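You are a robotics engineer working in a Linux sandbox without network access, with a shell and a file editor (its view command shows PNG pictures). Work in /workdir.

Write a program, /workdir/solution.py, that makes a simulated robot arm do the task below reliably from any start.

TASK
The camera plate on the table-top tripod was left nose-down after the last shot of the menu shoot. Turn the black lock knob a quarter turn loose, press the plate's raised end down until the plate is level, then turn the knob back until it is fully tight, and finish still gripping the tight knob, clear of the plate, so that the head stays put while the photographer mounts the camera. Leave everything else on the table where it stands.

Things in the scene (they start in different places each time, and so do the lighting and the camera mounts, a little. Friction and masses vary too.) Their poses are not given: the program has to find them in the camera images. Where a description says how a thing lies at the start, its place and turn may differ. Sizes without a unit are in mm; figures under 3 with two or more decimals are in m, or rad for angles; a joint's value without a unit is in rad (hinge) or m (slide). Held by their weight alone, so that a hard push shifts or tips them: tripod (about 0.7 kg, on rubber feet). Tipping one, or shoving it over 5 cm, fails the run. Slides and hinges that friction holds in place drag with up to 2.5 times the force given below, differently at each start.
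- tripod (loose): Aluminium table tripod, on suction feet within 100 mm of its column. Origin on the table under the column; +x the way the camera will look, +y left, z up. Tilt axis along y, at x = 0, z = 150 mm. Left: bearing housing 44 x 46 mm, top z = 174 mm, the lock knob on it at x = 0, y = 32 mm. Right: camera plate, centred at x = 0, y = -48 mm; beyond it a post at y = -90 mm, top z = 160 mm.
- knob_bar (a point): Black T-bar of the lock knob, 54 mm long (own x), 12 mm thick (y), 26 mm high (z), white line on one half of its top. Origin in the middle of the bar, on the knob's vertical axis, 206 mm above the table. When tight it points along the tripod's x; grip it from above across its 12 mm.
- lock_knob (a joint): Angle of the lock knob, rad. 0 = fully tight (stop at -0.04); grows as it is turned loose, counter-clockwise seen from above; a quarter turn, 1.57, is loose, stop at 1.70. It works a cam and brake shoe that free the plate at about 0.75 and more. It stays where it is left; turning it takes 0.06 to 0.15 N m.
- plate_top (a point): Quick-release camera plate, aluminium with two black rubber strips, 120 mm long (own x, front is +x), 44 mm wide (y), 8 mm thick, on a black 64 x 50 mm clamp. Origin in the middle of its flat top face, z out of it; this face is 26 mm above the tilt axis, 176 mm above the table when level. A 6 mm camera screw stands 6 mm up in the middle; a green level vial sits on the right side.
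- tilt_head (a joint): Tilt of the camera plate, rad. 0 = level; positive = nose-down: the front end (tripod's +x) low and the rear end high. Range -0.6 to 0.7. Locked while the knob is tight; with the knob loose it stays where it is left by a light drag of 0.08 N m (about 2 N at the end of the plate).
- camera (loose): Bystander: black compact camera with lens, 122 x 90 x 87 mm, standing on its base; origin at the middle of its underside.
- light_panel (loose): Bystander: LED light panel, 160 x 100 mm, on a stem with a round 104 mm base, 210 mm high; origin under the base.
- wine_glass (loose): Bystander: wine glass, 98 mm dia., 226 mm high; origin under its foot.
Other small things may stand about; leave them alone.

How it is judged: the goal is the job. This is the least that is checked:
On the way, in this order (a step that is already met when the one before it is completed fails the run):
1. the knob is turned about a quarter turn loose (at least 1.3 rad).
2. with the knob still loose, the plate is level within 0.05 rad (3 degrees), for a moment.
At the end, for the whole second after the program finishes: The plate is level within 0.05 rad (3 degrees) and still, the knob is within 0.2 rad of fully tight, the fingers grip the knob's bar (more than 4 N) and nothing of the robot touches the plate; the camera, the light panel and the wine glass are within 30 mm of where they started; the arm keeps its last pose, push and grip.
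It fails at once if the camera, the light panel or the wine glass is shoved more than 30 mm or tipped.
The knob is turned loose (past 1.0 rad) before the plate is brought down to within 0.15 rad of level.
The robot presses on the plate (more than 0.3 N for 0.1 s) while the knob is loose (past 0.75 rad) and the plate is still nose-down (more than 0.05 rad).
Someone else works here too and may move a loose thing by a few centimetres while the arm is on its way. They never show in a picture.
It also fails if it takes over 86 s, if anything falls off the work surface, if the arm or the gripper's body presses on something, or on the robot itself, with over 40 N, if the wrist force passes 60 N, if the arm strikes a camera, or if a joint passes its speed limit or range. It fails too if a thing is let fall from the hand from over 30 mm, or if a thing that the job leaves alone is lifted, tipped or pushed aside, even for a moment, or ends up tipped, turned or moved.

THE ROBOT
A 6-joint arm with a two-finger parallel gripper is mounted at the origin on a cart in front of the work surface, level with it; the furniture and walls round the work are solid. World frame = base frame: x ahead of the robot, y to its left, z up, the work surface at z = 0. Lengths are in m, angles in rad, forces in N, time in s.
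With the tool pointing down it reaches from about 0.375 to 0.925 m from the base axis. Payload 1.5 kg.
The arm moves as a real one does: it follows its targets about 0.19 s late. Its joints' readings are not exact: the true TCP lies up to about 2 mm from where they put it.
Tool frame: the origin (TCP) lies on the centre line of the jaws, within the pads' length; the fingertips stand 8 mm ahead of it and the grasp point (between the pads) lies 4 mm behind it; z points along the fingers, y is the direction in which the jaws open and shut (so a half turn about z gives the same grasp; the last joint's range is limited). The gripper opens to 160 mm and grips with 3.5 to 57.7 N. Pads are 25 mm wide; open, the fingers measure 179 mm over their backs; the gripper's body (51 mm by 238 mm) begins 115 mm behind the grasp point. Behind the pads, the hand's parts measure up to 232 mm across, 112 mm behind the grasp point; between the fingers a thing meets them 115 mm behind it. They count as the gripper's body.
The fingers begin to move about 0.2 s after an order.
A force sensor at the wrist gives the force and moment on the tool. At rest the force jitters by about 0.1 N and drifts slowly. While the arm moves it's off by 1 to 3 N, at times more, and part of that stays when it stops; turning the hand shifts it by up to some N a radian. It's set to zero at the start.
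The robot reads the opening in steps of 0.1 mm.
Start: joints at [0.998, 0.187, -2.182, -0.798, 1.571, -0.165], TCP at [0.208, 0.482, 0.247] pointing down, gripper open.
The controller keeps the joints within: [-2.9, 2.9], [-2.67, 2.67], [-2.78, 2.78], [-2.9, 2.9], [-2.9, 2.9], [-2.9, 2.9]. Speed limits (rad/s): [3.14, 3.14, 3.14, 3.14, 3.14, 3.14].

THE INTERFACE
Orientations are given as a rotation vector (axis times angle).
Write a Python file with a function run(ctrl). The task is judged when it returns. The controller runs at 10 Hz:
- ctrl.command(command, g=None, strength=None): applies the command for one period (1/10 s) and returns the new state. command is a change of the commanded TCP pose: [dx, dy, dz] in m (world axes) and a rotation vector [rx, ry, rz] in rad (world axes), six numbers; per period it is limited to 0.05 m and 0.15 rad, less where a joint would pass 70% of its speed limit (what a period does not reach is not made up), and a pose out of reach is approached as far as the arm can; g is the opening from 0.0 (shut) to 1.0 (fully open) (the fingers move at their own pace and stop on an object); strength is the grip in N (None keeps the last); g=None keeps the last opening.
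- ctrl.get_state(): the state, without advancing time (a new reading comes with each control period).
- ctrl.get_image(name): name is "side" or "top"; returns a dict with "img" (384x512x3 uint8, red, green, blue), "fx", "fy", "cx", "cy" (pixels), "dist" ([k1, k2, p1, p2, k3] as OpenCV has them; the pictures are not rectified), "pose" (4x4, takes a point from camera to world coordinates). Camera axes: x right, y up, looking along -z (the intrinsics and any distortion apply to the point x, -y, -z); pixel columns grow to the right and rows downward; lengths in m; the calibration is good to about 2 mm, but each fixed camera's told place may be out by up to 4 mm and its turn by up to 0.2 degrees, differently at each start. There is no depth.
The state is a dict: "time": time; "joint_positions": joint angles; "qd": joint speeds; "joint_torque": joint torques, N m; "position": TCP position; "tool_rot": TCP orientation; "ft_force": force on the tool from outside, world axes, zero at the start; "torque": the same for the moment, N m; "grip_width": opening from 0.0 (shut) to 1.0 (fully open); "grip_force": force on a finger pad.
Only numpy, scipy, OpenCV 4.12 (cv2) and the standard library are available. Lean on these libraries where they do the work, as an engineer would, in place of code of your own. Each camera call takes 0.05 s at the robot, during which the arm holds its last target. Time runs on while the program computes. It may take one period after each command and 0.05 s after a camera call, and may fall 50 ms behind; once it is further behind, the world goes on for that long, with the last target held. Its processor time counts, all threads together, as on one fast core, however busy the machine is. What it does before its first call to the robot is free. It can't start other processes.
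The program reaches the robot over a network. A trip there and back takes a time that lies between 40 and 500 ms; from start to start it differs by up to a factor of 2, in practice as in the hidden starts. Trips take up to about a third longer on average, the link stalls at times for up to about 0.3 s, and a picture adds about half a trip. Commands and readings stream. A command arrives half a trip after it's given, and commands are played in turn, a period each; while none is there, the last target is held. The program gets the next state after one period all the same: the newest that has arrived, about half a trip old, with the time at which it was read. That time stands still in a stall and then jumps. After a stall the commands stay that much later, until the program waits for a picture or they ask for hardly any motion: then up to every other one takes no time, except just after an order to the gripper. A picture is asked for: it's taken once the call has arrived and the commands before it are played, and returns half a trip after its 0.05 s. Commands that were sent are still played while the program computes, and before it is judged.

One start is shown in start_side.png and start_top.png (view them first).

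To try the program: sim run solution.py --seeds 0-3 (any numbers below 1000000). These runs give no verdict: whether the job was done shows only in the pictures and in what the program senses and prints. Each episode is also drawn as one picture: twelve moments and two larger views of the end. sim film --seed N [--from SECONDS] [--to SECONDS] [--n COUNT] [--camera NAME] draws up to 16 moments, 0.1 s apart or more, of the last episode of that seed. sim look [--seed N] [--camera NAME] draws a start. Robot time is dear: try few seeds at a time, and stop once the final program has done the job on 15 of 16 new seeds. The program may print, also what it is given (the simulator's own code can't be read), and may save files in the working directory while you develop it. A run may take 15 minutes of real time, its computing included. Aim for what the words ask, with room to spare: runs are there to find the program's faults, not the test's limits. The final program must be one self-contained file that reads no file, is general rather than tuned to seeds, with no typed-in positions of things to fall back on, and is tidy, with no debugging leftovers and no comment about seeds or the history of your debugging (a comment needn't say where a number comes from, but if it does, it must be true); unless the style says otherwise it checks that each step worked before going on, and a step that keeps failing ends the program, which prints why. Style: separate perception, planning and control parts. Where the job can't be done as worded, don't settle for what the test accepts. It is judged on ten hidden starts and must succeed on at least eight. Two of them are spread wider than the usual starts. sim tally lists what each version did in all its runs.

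View /workdir/start_side.png

View /workdir/start_top.png

```bash
cd /workdir; ls -la; sim --help; sim run --help; sim look --help; sim film --help; nproc; python3 -V
```

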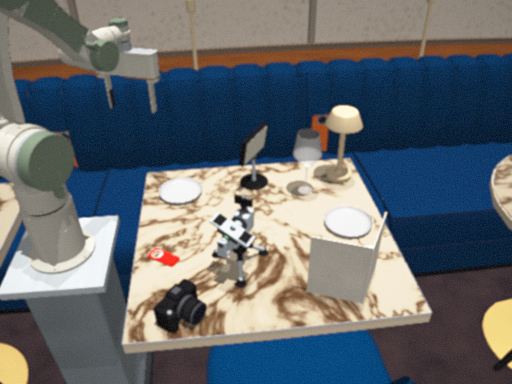

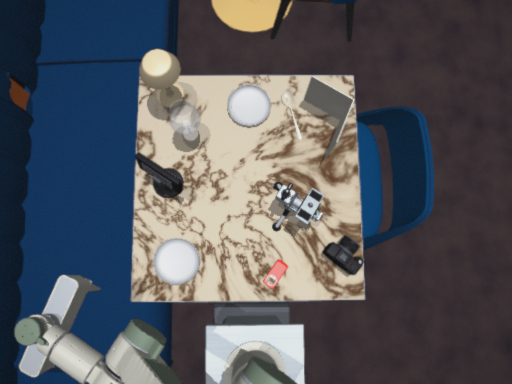

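```text
total 628
drwxr-xr-x  3 agent agent   4096 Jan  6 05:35 .
drwxr-xr-x 23 root  root    4096 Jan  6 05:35 ..
drwxr-xr-x  2 agent agent   4096 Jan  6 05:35 pics
-rw-r--r--  1 agent agent 353463 Jan  1  1970 start_side.png
-rw-r--r--  1 agent agent 272984 Jan  1  1970 start_top.png
usage: sim [-h] {run,look,film,tally} ...

positional arguments:
  {run,look,film,tally}

options:
  -h, --help            show this help message and exit
usage: sim run [-h] [--seeds SEEDS] [--film] program

positional arguments:
  program

options:
  -h, --help     show this help message and exit
  --seeds SEEDS
  --film
usage: sim look [-h] [--seed SEED] [--camera CAMERA]

options:
  -h, --help       show this help message and exit
  --seed SEED
  --camera CAMERA
usage: sim film [-h] [--seed SEED] [--from START] [--to STOP] [--n N]
                [--camera CAMERA]

options:
  -h, --help       show this help message and exit
  --seed SEED
  --from START
  --to STOP
  --n N
  --camera CAMERA
4
Python 3.13.15
```

```bash
cd /workdir; mkdir -p data; cat > cap.py <<'E'
import numpy as np, pickle, time, os
def run(ctrl):
    s=ctrl.get_state(); print(s)
    out={'s':s,'side':[],'top':[]}
    for k in range(2):
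      for n in('side','top'):
        im=ctrl.get_image(n); out[n].append(im); print(ctrl.get_state()['time'])
    for n in('side','top'): print({k:v for k,v in out[n][0].items() if k!='img'})
    pickle.dump(out,open('data/cap_%d.pkl'%int(time.time()*1000),'wb'))
E
sim run cap.py --seeds 0-0; ls data pics; for i in 1 2 3; do sim look --seed $i; done; sim tally
```

```text
seed 0: ran (2.96 s)
  peaks (forces smoothed over 0.04 s; joint_speed as a share of its limit): {'wrist_N': 0.11, 'joint_speed': 0.0}
  printed:
    {'time': 0.0, 'joint_positions': array([ 0.99778595,  0.18706371, -2.1896467 , -0.79188152,  1.57084336,
           -0.16521443]), 'qd': array([ 3.50829506e-04,  8.32318418e-05, -1.32836784e-03,  8.57486358e-04,
           -1.21604498e-03, -6.65485787e-05]), 'joint_torque': array([-8.43621855e-02, -3.46762060e+01,  1.96151300e+01, -5.02611613e+00,
           -1.28209190e-02,  1.03803284e-02]), 'position': array([0.20510983, 0.4771448 , 0.24172815]), 'tool_rot': array([ 2.62047962,  1.72247916, -0.02015341]), 'ft_force': array([0., 0., 0.]), 'torque': array([-2.79766816e-05, -3.93640848e-04,  2.38117443e-04]), 'grip_force': 0.0, 'grip_width': 0.9998687171792948}
    0.3
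    0.7
    1.125
    1.5417
    {'fx': 450.57330428662556, 'fy': 450.57330428662556, 'cx': 253.20050128199716, 'cy': 194.84497050200486, 'dist': array([-0.08024984,  0.        ,  0.        ,  0.        ,  0.        ]), 'pose': array([[ 0.99396101,  0.07882001, -0.07634736,  0.46587799],
           [-0.10830459,  0.59272052, -0.79809304, -1.03639412],
           [-0.01765305,  0.80154213,  0.59767765,  0.92271026],
           [ 0.        ,  0.        ,  0.        ,  1.        ]])}
    {'fx': 437.38041113606613, 'fy': 437.38041113606613, 'cx': 251.4413307047136, 'cy': 190.58249328269952, 'dist': array([-0.09163386,  0.        ,  0.        ,  0.        ,  0.        ]), 'pose': array([[ 0.0040346 ,  0.98683993, -0.16164987,  0.37094299],
           [-0.9999891 ,  0.00436161,  0.00166816,  0.03458635],
           [ 0.00235126,  0.16164138,  0.98684676,  1.43648907],
           [ 0.        ,  0.        ,  0.        ,  1.        ]])}
1 run
data:
cap_1799213740595.pkl

pics:
picture: /workdir/pics/look_1.png
picture: /workdir/pics/look_2.png
picture: /workdir/pics/look_3.png
version 1, cap.py: 1 runs, on seeds 0; peak wrist force 0 N, highest fall 0 mm, largest shift of a thing to be left alone 0 mm
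The program as it stands hasn't run.
```

View /workdir/pics/look_1.png

View /workdir/pics/look_2.png

```bash
cd /workdir; python3 -c "
import cv2,pickle,glob,numpy as np
print(cv2.imread('pics/look_1.png').shape)
d=pickle.load(open(glob.glob('data/*')[0],'rb'))
a=d['side'][0]['img'];b=d['top'][0]['img']
print(np.std(a.astype(float)-d['side'][1]['img']))
cv2.imwrite('pics/z0.png',np.hstack([a,b])[...,::-1])
a=cv2.imread('start_side.png')[180:300,180:300];b=cv2.imread('start_top.png')[145:265,235:355]
cv2.imwrite('pics/z.png',cv2.resize(np.hstack([a,b]),None,fx=7,fy=7,interpolation=cv2.INTER_CUBIC))
"
```

View /workdir/pics/z.png

View /workdir/pics/z0.png

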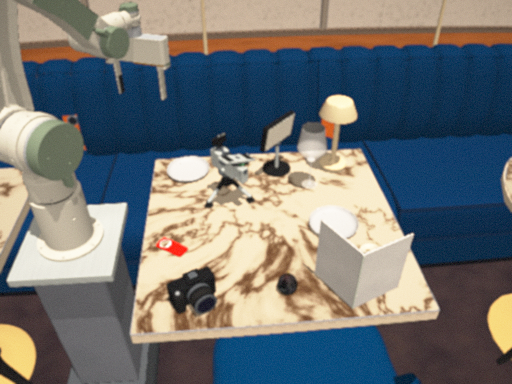

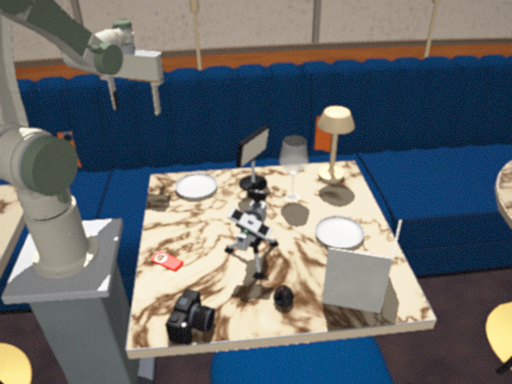

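```text
(384, 512, 3)
4.852379883134692
```

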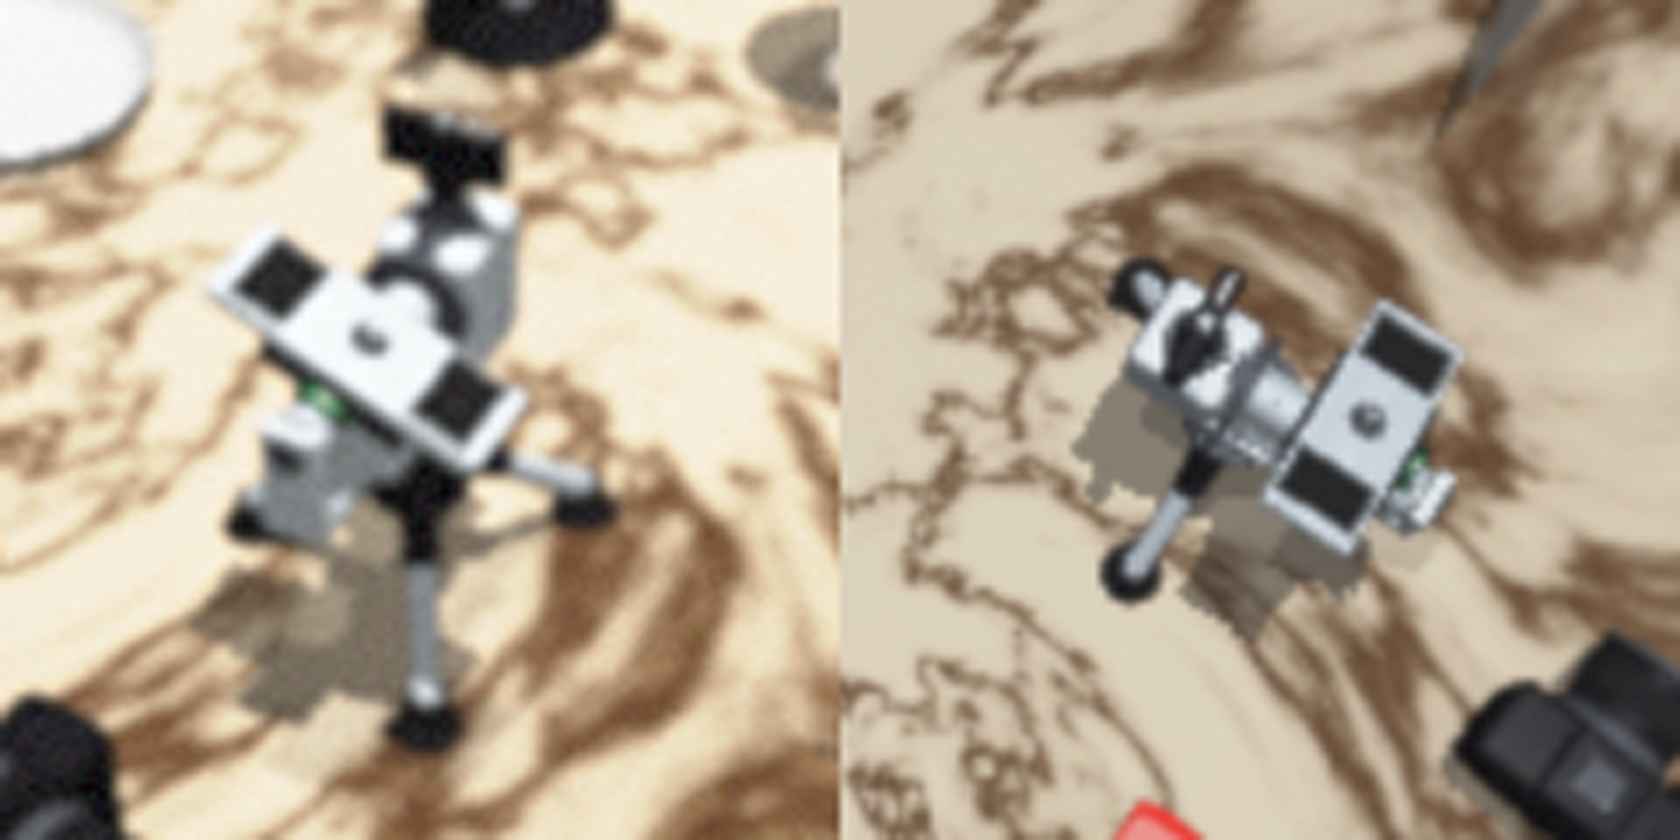

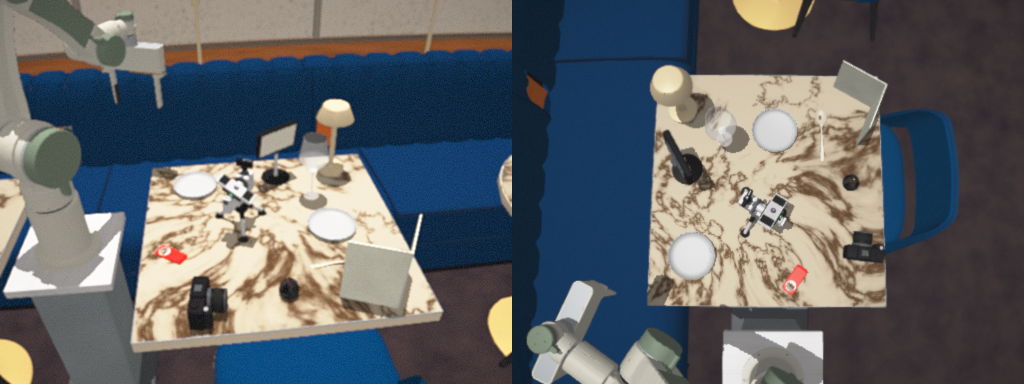

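```bash
cd /workdir; mv data/cap_*.pkl data/s0.pkl; sed -i '/print({k/d; s/; print(s)//; s/; print(ctrl.get_state().*//' cap.py; for i in $(seq 1 11); do sim run cap.py --seeds $i | head -1; mv data/cap_*.pkl data/s$i.pkl; done
python3 -c "
import cv2,pickle,glob,numpy as np
r=[]
for i in range(12):
  d=pickle.load(open(f'data/s{i}.pkl','rb'))
  r.append(np.hstack([d['side'][0]['img'][70:350,110:450],d['top'][0]['img'][50:330,110:400]]))
cv2.imwrite('pics/z0.png',np.vstack([np.hstack(r[i:i+3]) for i in range(0,12,3)])[...,::-1])
"
```

View /workdir/pics/z0.png

```text
seed 1: ran (2.65 s)
seed 2: ran (2.53 s)
seed 3: ran (2.46 s)
seed 4: ran (2.36 s)
seed 5: ran (2.49 s)
seed 6: ran (2.46 s)
seed 7: ran (2.98 s)
seed 8: ran (2.62 s)
seed 9: ran (2.98 s)
seed 10: ran (2.8 s)
seed 11: ran (2.55 s)
```

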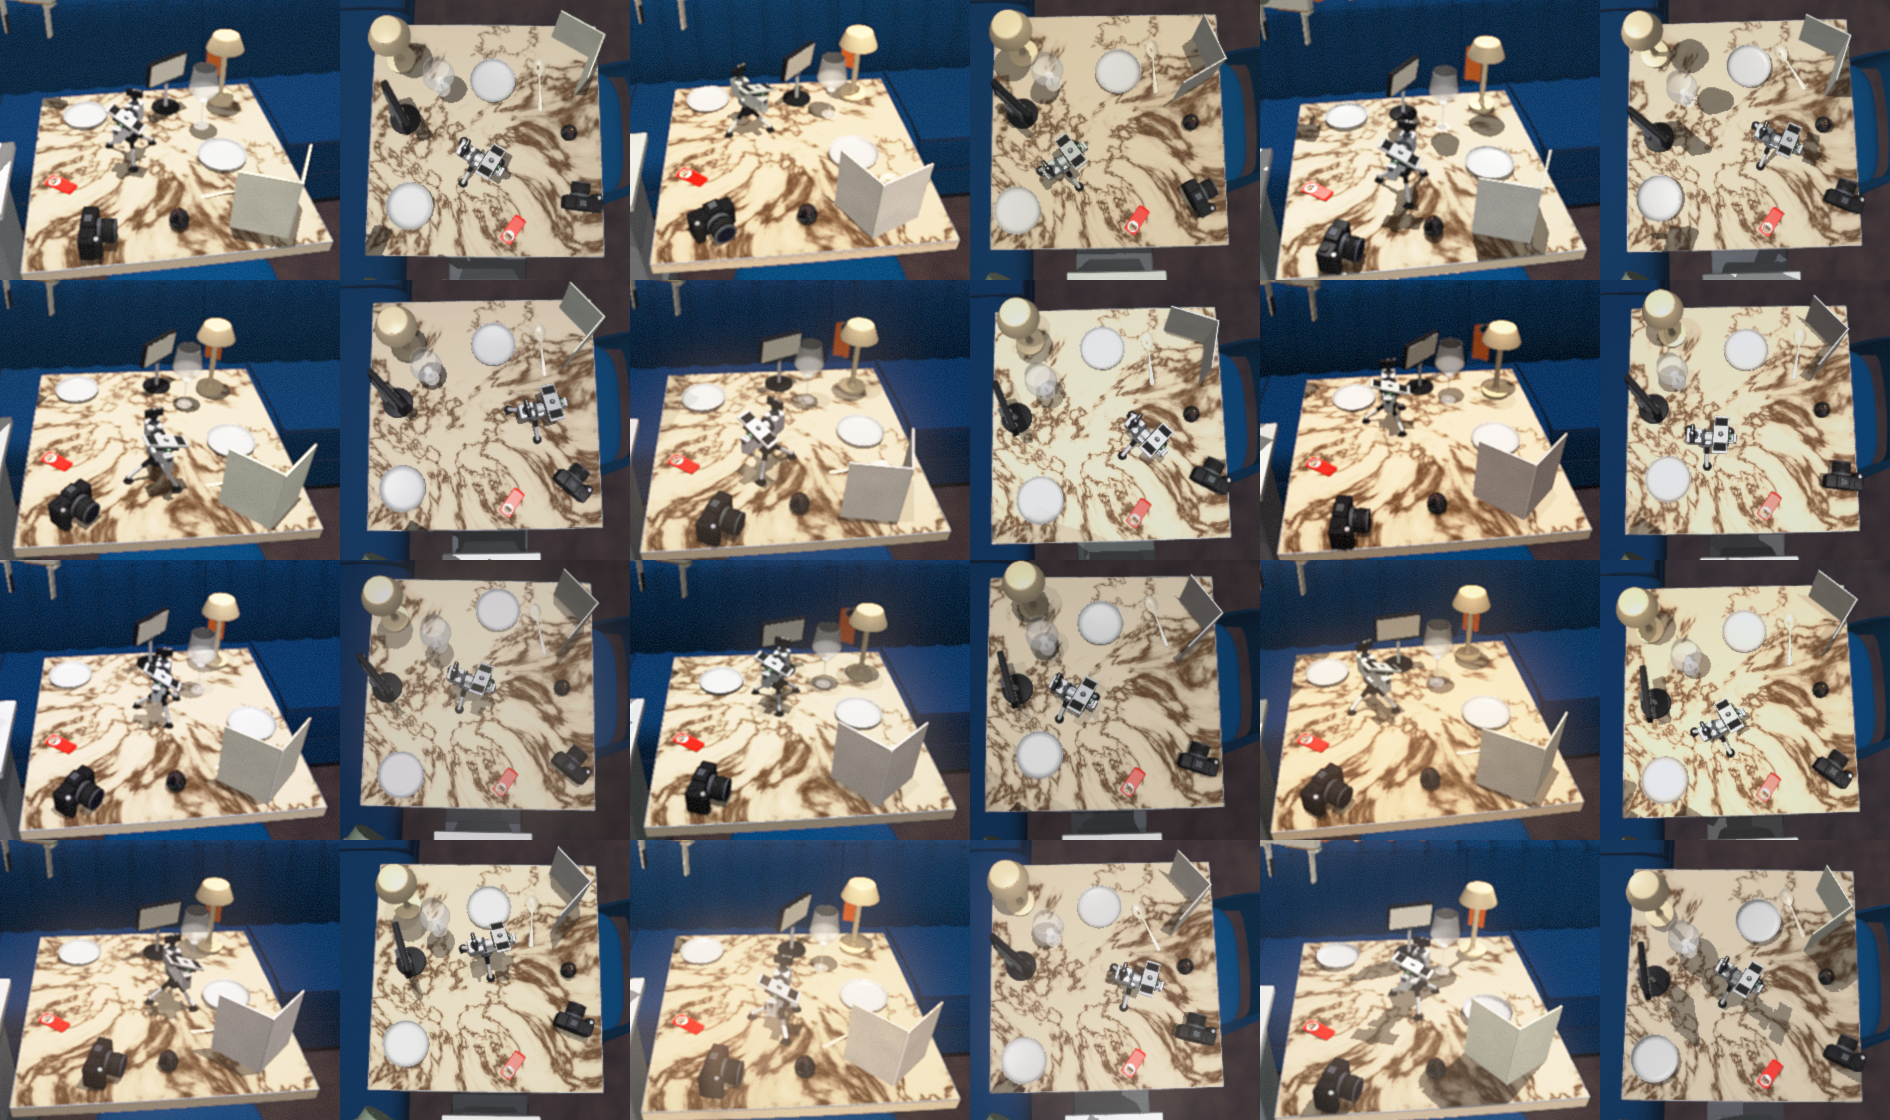

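```bash
cd /workdir; cat > dev0.py <<'E'
import cv2,pickle,numpy as np,time
from scipy.optimize import least_squares
from scipy.ndimage import map_coordinates
from scipy.spatial.transform import Rotation as R
def load(i):
    d=pickle.load(open(f'data/s{i}.pkl','rb'));o=[]
    for n in('side','top'):
        c=dict(d[n][0]);c['img']=np.mean([k['img'] for k in d[n]],0).astype(np.float32);o.append(c)
    return o
def proj(c,P):
    q=(P-c['pose'][:3,3])@c['pose'][:3,:3];x=q[...,0]/-q[...,2];y=q[...,1]/q[...,2]
    f=1+c['dist'][0]*(x*x+y*y)
    return np.stack([c['fx']*x*f+c['cx'],c['fy']*y*f+c['cy']],-1)
def samp(im,uv): 
    uv=uv.astype(np.float32);return cv2.remap(im,uv[...,0],uv[...,1],cv2.INTER_CUBIC)
def plate(p,L):
    x,y,yaw,t=p[:4]
    Q=R.from_euler('y',t).apply(L.reshape(-1,3)+[0,-.048,.026])+[0,0,.15]
    return (R.from_euler('z',yaw).apply(Q)+[x,y,0]).reshape(L.shape)
def body(p,L): return (R.from_euler('z',p[2]).apply(L.reshape(-1,3))+[p[0],p[1],0]).reshape(L.shape)
from scipy.special import ndtr
def box(v,a,b,s): return ndtr((v-a)/s)-ndtr((v-b)/s)
def tex(X,Y,s=.002): return 1-box(abs(X),.03,.054,s)*box(Y,-.018,.018,s)-.4*box(X,-.004,.004,s)*box(Y,-.004,.004,s)
def fit(cs):
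    top=cs[1];g=np.arange(.3,1,.003);h=np.arange(-.4,.4,.003)
    X,Y=np.meshgrid(g,h);o=samp(top['img'][...,2].copy(),proj(top,np.dstack([X,Y,X*0+.173])))
    best=[]
    k=np.arange(-22,23)*.003;A,B=np.meshgrid(k,k)
    for yaw in np.arange(-1.5,1.5,.1):
        u=(A*np.cos(yaw)+B*np.sin(yaw))/.87;v=-A*np.sin(yaw)+B*np.cos(yaw)
        m=((abs(u)<.06)&(abs(v)<.022)).astype(np.float32)
        r=np.nan_to_num(cv2.matchTemplate(o,tex(u,v).astype(np.float32),cv2.TM_CCOEFF_NORMED,mask=m),posinf=0)
        _,s,_,l=cv2.minMaxLoc(r);best.append((s,g[l[0]+22],h[l[1]+22],yaw))
    s,x,y,yaw=max(best);p=np.array([x,y,yaw,.5,0,0,0,0.]);c=plate([0,0,yaw,.5],np.zeros((1,3)))[0];p[:2]-=c[:2]
    X,Y=np.meshgrid(np.linspace(-.058,.058,48),np.linspace(-.02,.02,17));L=np.dstack([X,Y,X*0]);T=tex(X,Y).ravel();T=(T-T.mean())/T.std()
    def res(p,bl):
        r=[]
        for i,c in enumerate(cs):
            uv=proj(c,plate(p,L))+p[4+2*i:6+2*i]
            v=map_coordinates(bl[i],[uv[...,1].ravel(),uv[...,0].ravel()],order=1);r.append((v-v.mean())/v.std()-T)
        return np.concatenate(r+[p[4:]*.3])
    for sg in(1.5,.3):
        bl=[cv2.GaussianBlur(c['img'][...,2],(0,0),sg) for c in cs]
        o=least_squares(res,p,args=(bl,),x_scale=[.003,.003,.05,.05,1,1,1,1]);p=o.x
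    return p,s,o.cost
if __name__=='__main__':
  ims=[];ps=[];rect=[]
  for i in range(12):
    cs=load(i);p,s,c=fit(cs);print(i,p.round(3),round(s,2),round(c));ps.append(p)
    row=[]
    for j,c in enumerate(cs):
        u=proj(c,body(p,np.array([[0,0,.11]])))[0].astype(int)
        row.append(cv2.resize(c['img'][u[1]-45:u[1]+45,u[0]-40:u[0]+40],None,fx=4,fy=4,interpolation=cv2.INTER_CUBIC))
        X,Y=np.meshgrid(np.arange(-80,80,.25)/1e3,np.arange(40,-40,-.25)/1e3)
        rect.append(samp(c['img'],proj(c,plate(p,np.dstack([X,Y,X*0])))+p[4+2*j:6+2*j]))
    ims.append(np.hstack(row))
  np.save('data/ps.npy',ps)
  cv2.imwrite('pics/z0.png',np.vstack([np.hstack(ims[i:i+3]) for i in range(0,12,3)])[...,::-1].clip(0,255).astype('u1'))
  m=np.hstack([np.mean(rect[0::2],0),np.mean(rect[1::2],0)])
  cv2.imwrite('pics/z.png',m[...,::-1].clip(0,255).astype('u1'))
E
python3 dev0.py
```

View /workdir/pics/z0.png

View /workdir/pics/z.png

```text
0 [ 0.532  0.053 -0.519  0.487 -0.573 -0.115  0.073 -0.509] 0.84 110
1 [ 0.488  0.166  0.632  0.353  0.261  0.146 -0.136  0.29 ] 0.94 191
2 [ 0.571 -0.072 -0.432  0.441 -0.367 -0.534  0.293 -0.42 ] 0.84 110
3 [ 0.598 -0.144  0.231  0.316  0.139 -0.105  0.183  0.079] 0.92 92
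4 [ 0.553 -0.078 -0.78   0.447  0.402  0.308 -0.12   0.386] 0.86 107
5 [ 0.523  0.13  -0.043  0.327 -0.099 -0.401  0.279 -0.279] 0.92 114
6 [ 0.467 -0.035 -0.901  0.492  0.084 -0.038  0.005 -0.016] 0.79 1229
7 [ 0.591  0.129 -0.497  0.346 -0.495 -0.086  0.153 -0.386] 0.9 150
8 [ 0.459 -0.035 -0.9    0.544  0.173  0.004 -0.093  0.014] 0.8 1053
9 [ 0.471 -0.028 -0.866  0.442 -0.005  0.106  0.028  0.151] 0.79 906
10 [ 0.572 -0.063 -0.294  0.417 -0.07  -0.622  0.43  -0.261] 0.87 112
11 [ 0.606  0.048 -0.503  0.305  0.415 -0.284  0.275  0.524] 0.92 169
```

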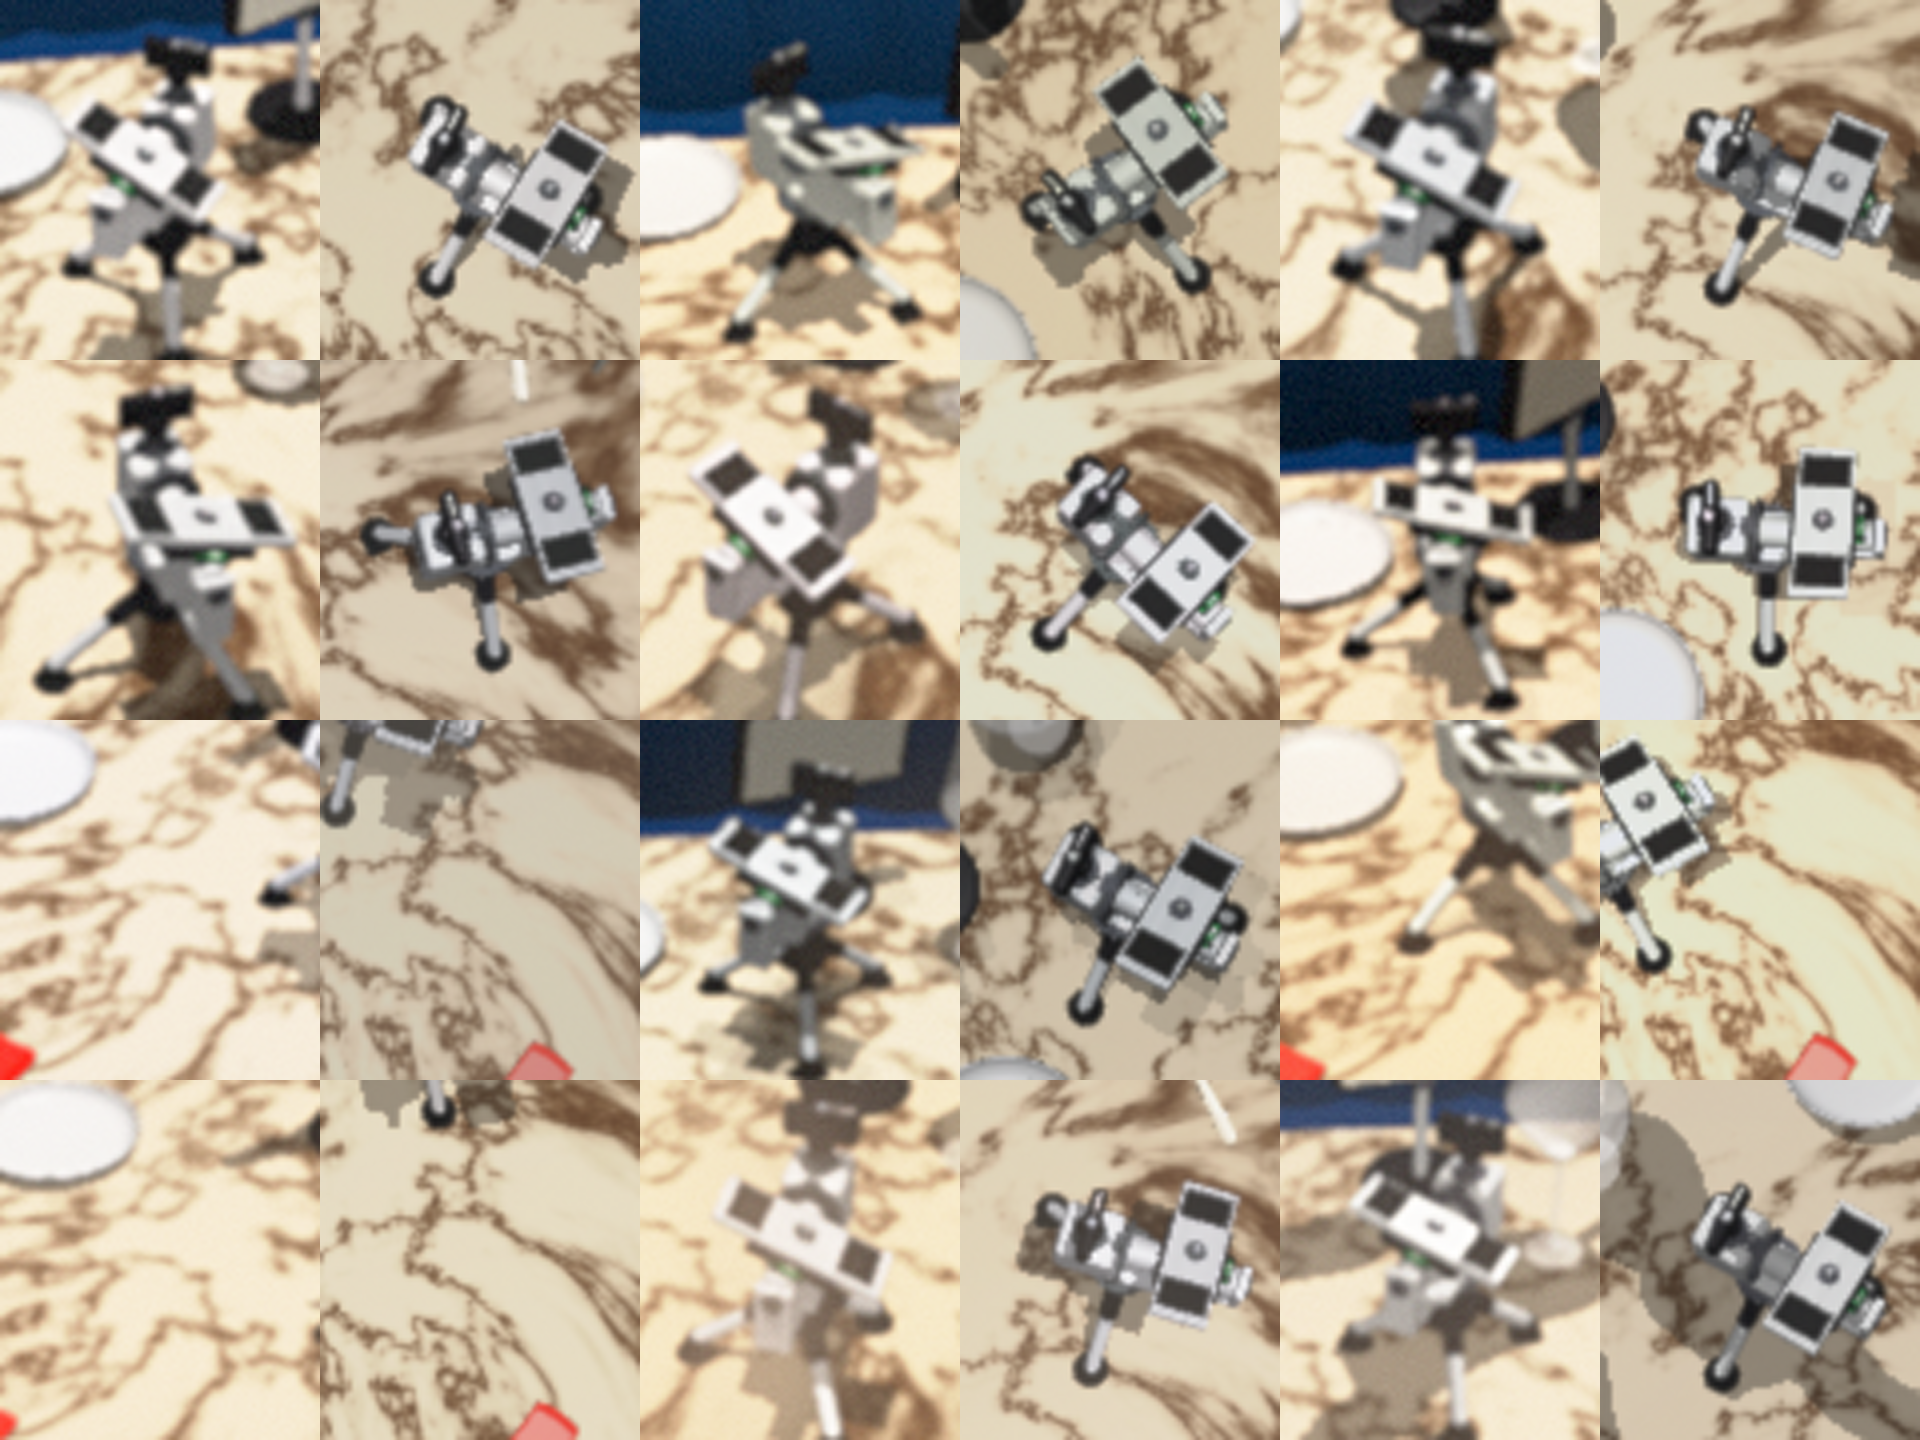

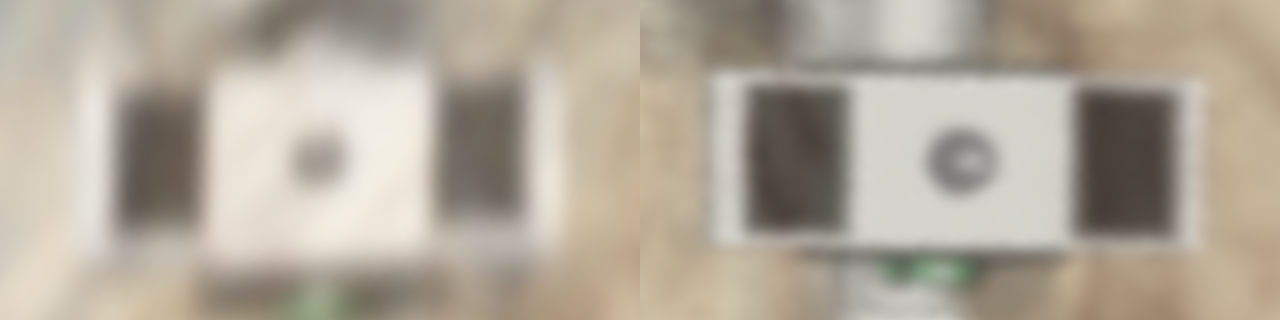

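```bash
cd /workdir; sed -i "s/\[...,2\]/[...,0]/g; s/.03,.054/.028,.053/" dev0.py; python3 dev0.py; cat > dev1.py <<'E'
from dev0 import *
ps=np.load('data/ps.npy');D=[load(i) for i in range(12)]
def grid(im,x0,y0):
    im=im.copy()
    for k in range(0,im.shape[1],40): im[::4,k]=(0,0,255)
    for k in range(0,im.shape[0],40): im[k,::4]=(0,0,255)
    return im
row=[]
for z in(.005,.174,.219):
    X,Y=np.meshgrid(np.arange(-120,120,.5)/1e3,np.arange(120,-120,-.5)/1e3)
    row.append(grid(np.median([samp(cs[1]['img'],proj(cs[1],body(p,np.dstack([X,Y,X*0+z])))+p[6:8]) for p,cs in zip(ps,D)],0),0,0))
r2=[]
X,Y=np.meshgrid(np.arange(-120,120,.5)/1e3,np.arange(120,-120,-.5)/1e3)
r2.append(grid(np.median([samp(cs[0]['img'],proj(cs[0],body(p,np.dstack([X,Y,X*0+.005])))+p[4:6]) for p,cs in zip(ps,D)],0),0,0))
for i in (4,1):
    p=ps[i];cs=D[i]
    r2.append(grid(samp(cs[0]['img'],proj(cs[0],body(p,np.dstack([X*0,X,Y+.12])))+p[4:6]),0,0))
cv2.imwrite('pics/z.png',np.vstack([np.hstack(row),np.hstack(r2)])[...,::-1].clip(0,255).astype('u1'))
E
python3 dev1.py
```

View /workdir/pics/z.png

```text
/workdir/dev0.py:40: RuntimeWarning: invalid value encountered in divide
  v=map_coordinates(bl[i],[uv[...,1].ravel(),uv[...,0].ravel()],order=1);r.append((v-v.mean())/v.std()-T)
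Traceback (most recent call last):
  File "/workdir/dev0.py", line 49, in <module>
    cs=load(i);p,s,c=fit(cs);print(i,p.round(3),round(s,2),round(c));ps.append(p)
                     ~~~^^^^
  File "/workdir/dev0.py", line 44, in fit
    o=least_squares(res,p,args=(bl,),x_scale=[.003,.003,.05,.05,1,1,1,1]);p=o.x
ValueError: Residuals are not finite in the initial point.
```

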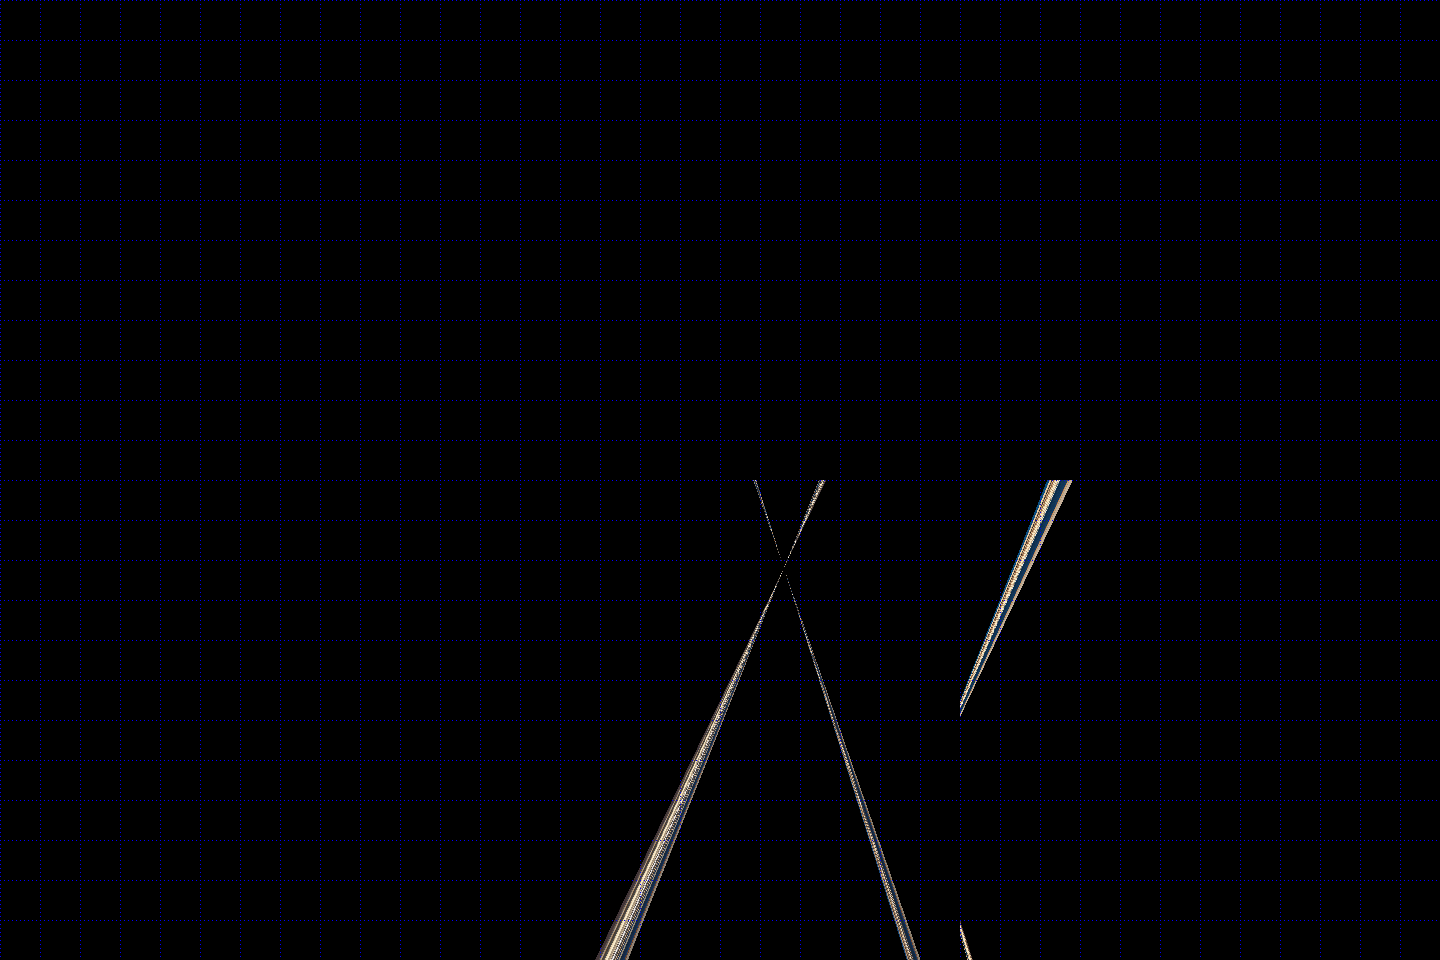

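```bash
cd /workdir; sed -i "s|x=q\[...,0\]/-q\[...,0\];y=q\[...,1\]/q\[...,0\]|x=q[...,0]/-q[...,2];y=q[...,1]/q[...,2]|" dev0.py; python3 dev0.py; python3 dev1.py
```

View /workdir/pics/z.png

```text
0 [ 0.533  0.053 -0.525  0.455 -0.634 -0.067  0.048 -0.54 ] 0.89 68
1 [ 0.489  0.166  0.628  0.345  0.278  0.311 -0.167  0.301] 0.94 222
2 [ 0.572 -0.073 -0.444  0.403 -0.374 -0.47   0.354 -0.408] 0.9 67
3 [ 0.599 -0.144  0.22   0.284  0.185  0.023  0.116  0.065] 0.89 73
4 [ 0.554 -0.079 -0.781  0.415  0.333  0.386 -0.172  0.403] 0.92 65
5 [ 0.526  0.131 -0.063  0.268 -0.137 -0.229  0.379 -0.26 ] 0.88 80
6 [ 0.469 -0.029 -0.767  0.416  0.307 -0.04  -0.048  0.142] 0.77 1097
7 [ 0.592  0.128 -0.505  0.311 -0.468  0.     0.125 -0.471] 0.88 117
8 [ 0.499  0.088  0.49   0.485  0.101 -0.025 -0.04   0.029] 0.88 204
9 [ 0.682  0.026  0.233  0.438 -1.132  0.097  0.095 -1.601] 0.8 124
10 [ 0.574 -0.063 -0.31   0.382 -0.178 -0.482  0.625 -0.201] 0.92 69
11 [ 0.607  0.048 -0.517  0.278  0.65  -0.481  0.407  0.631] 0.9 107
```

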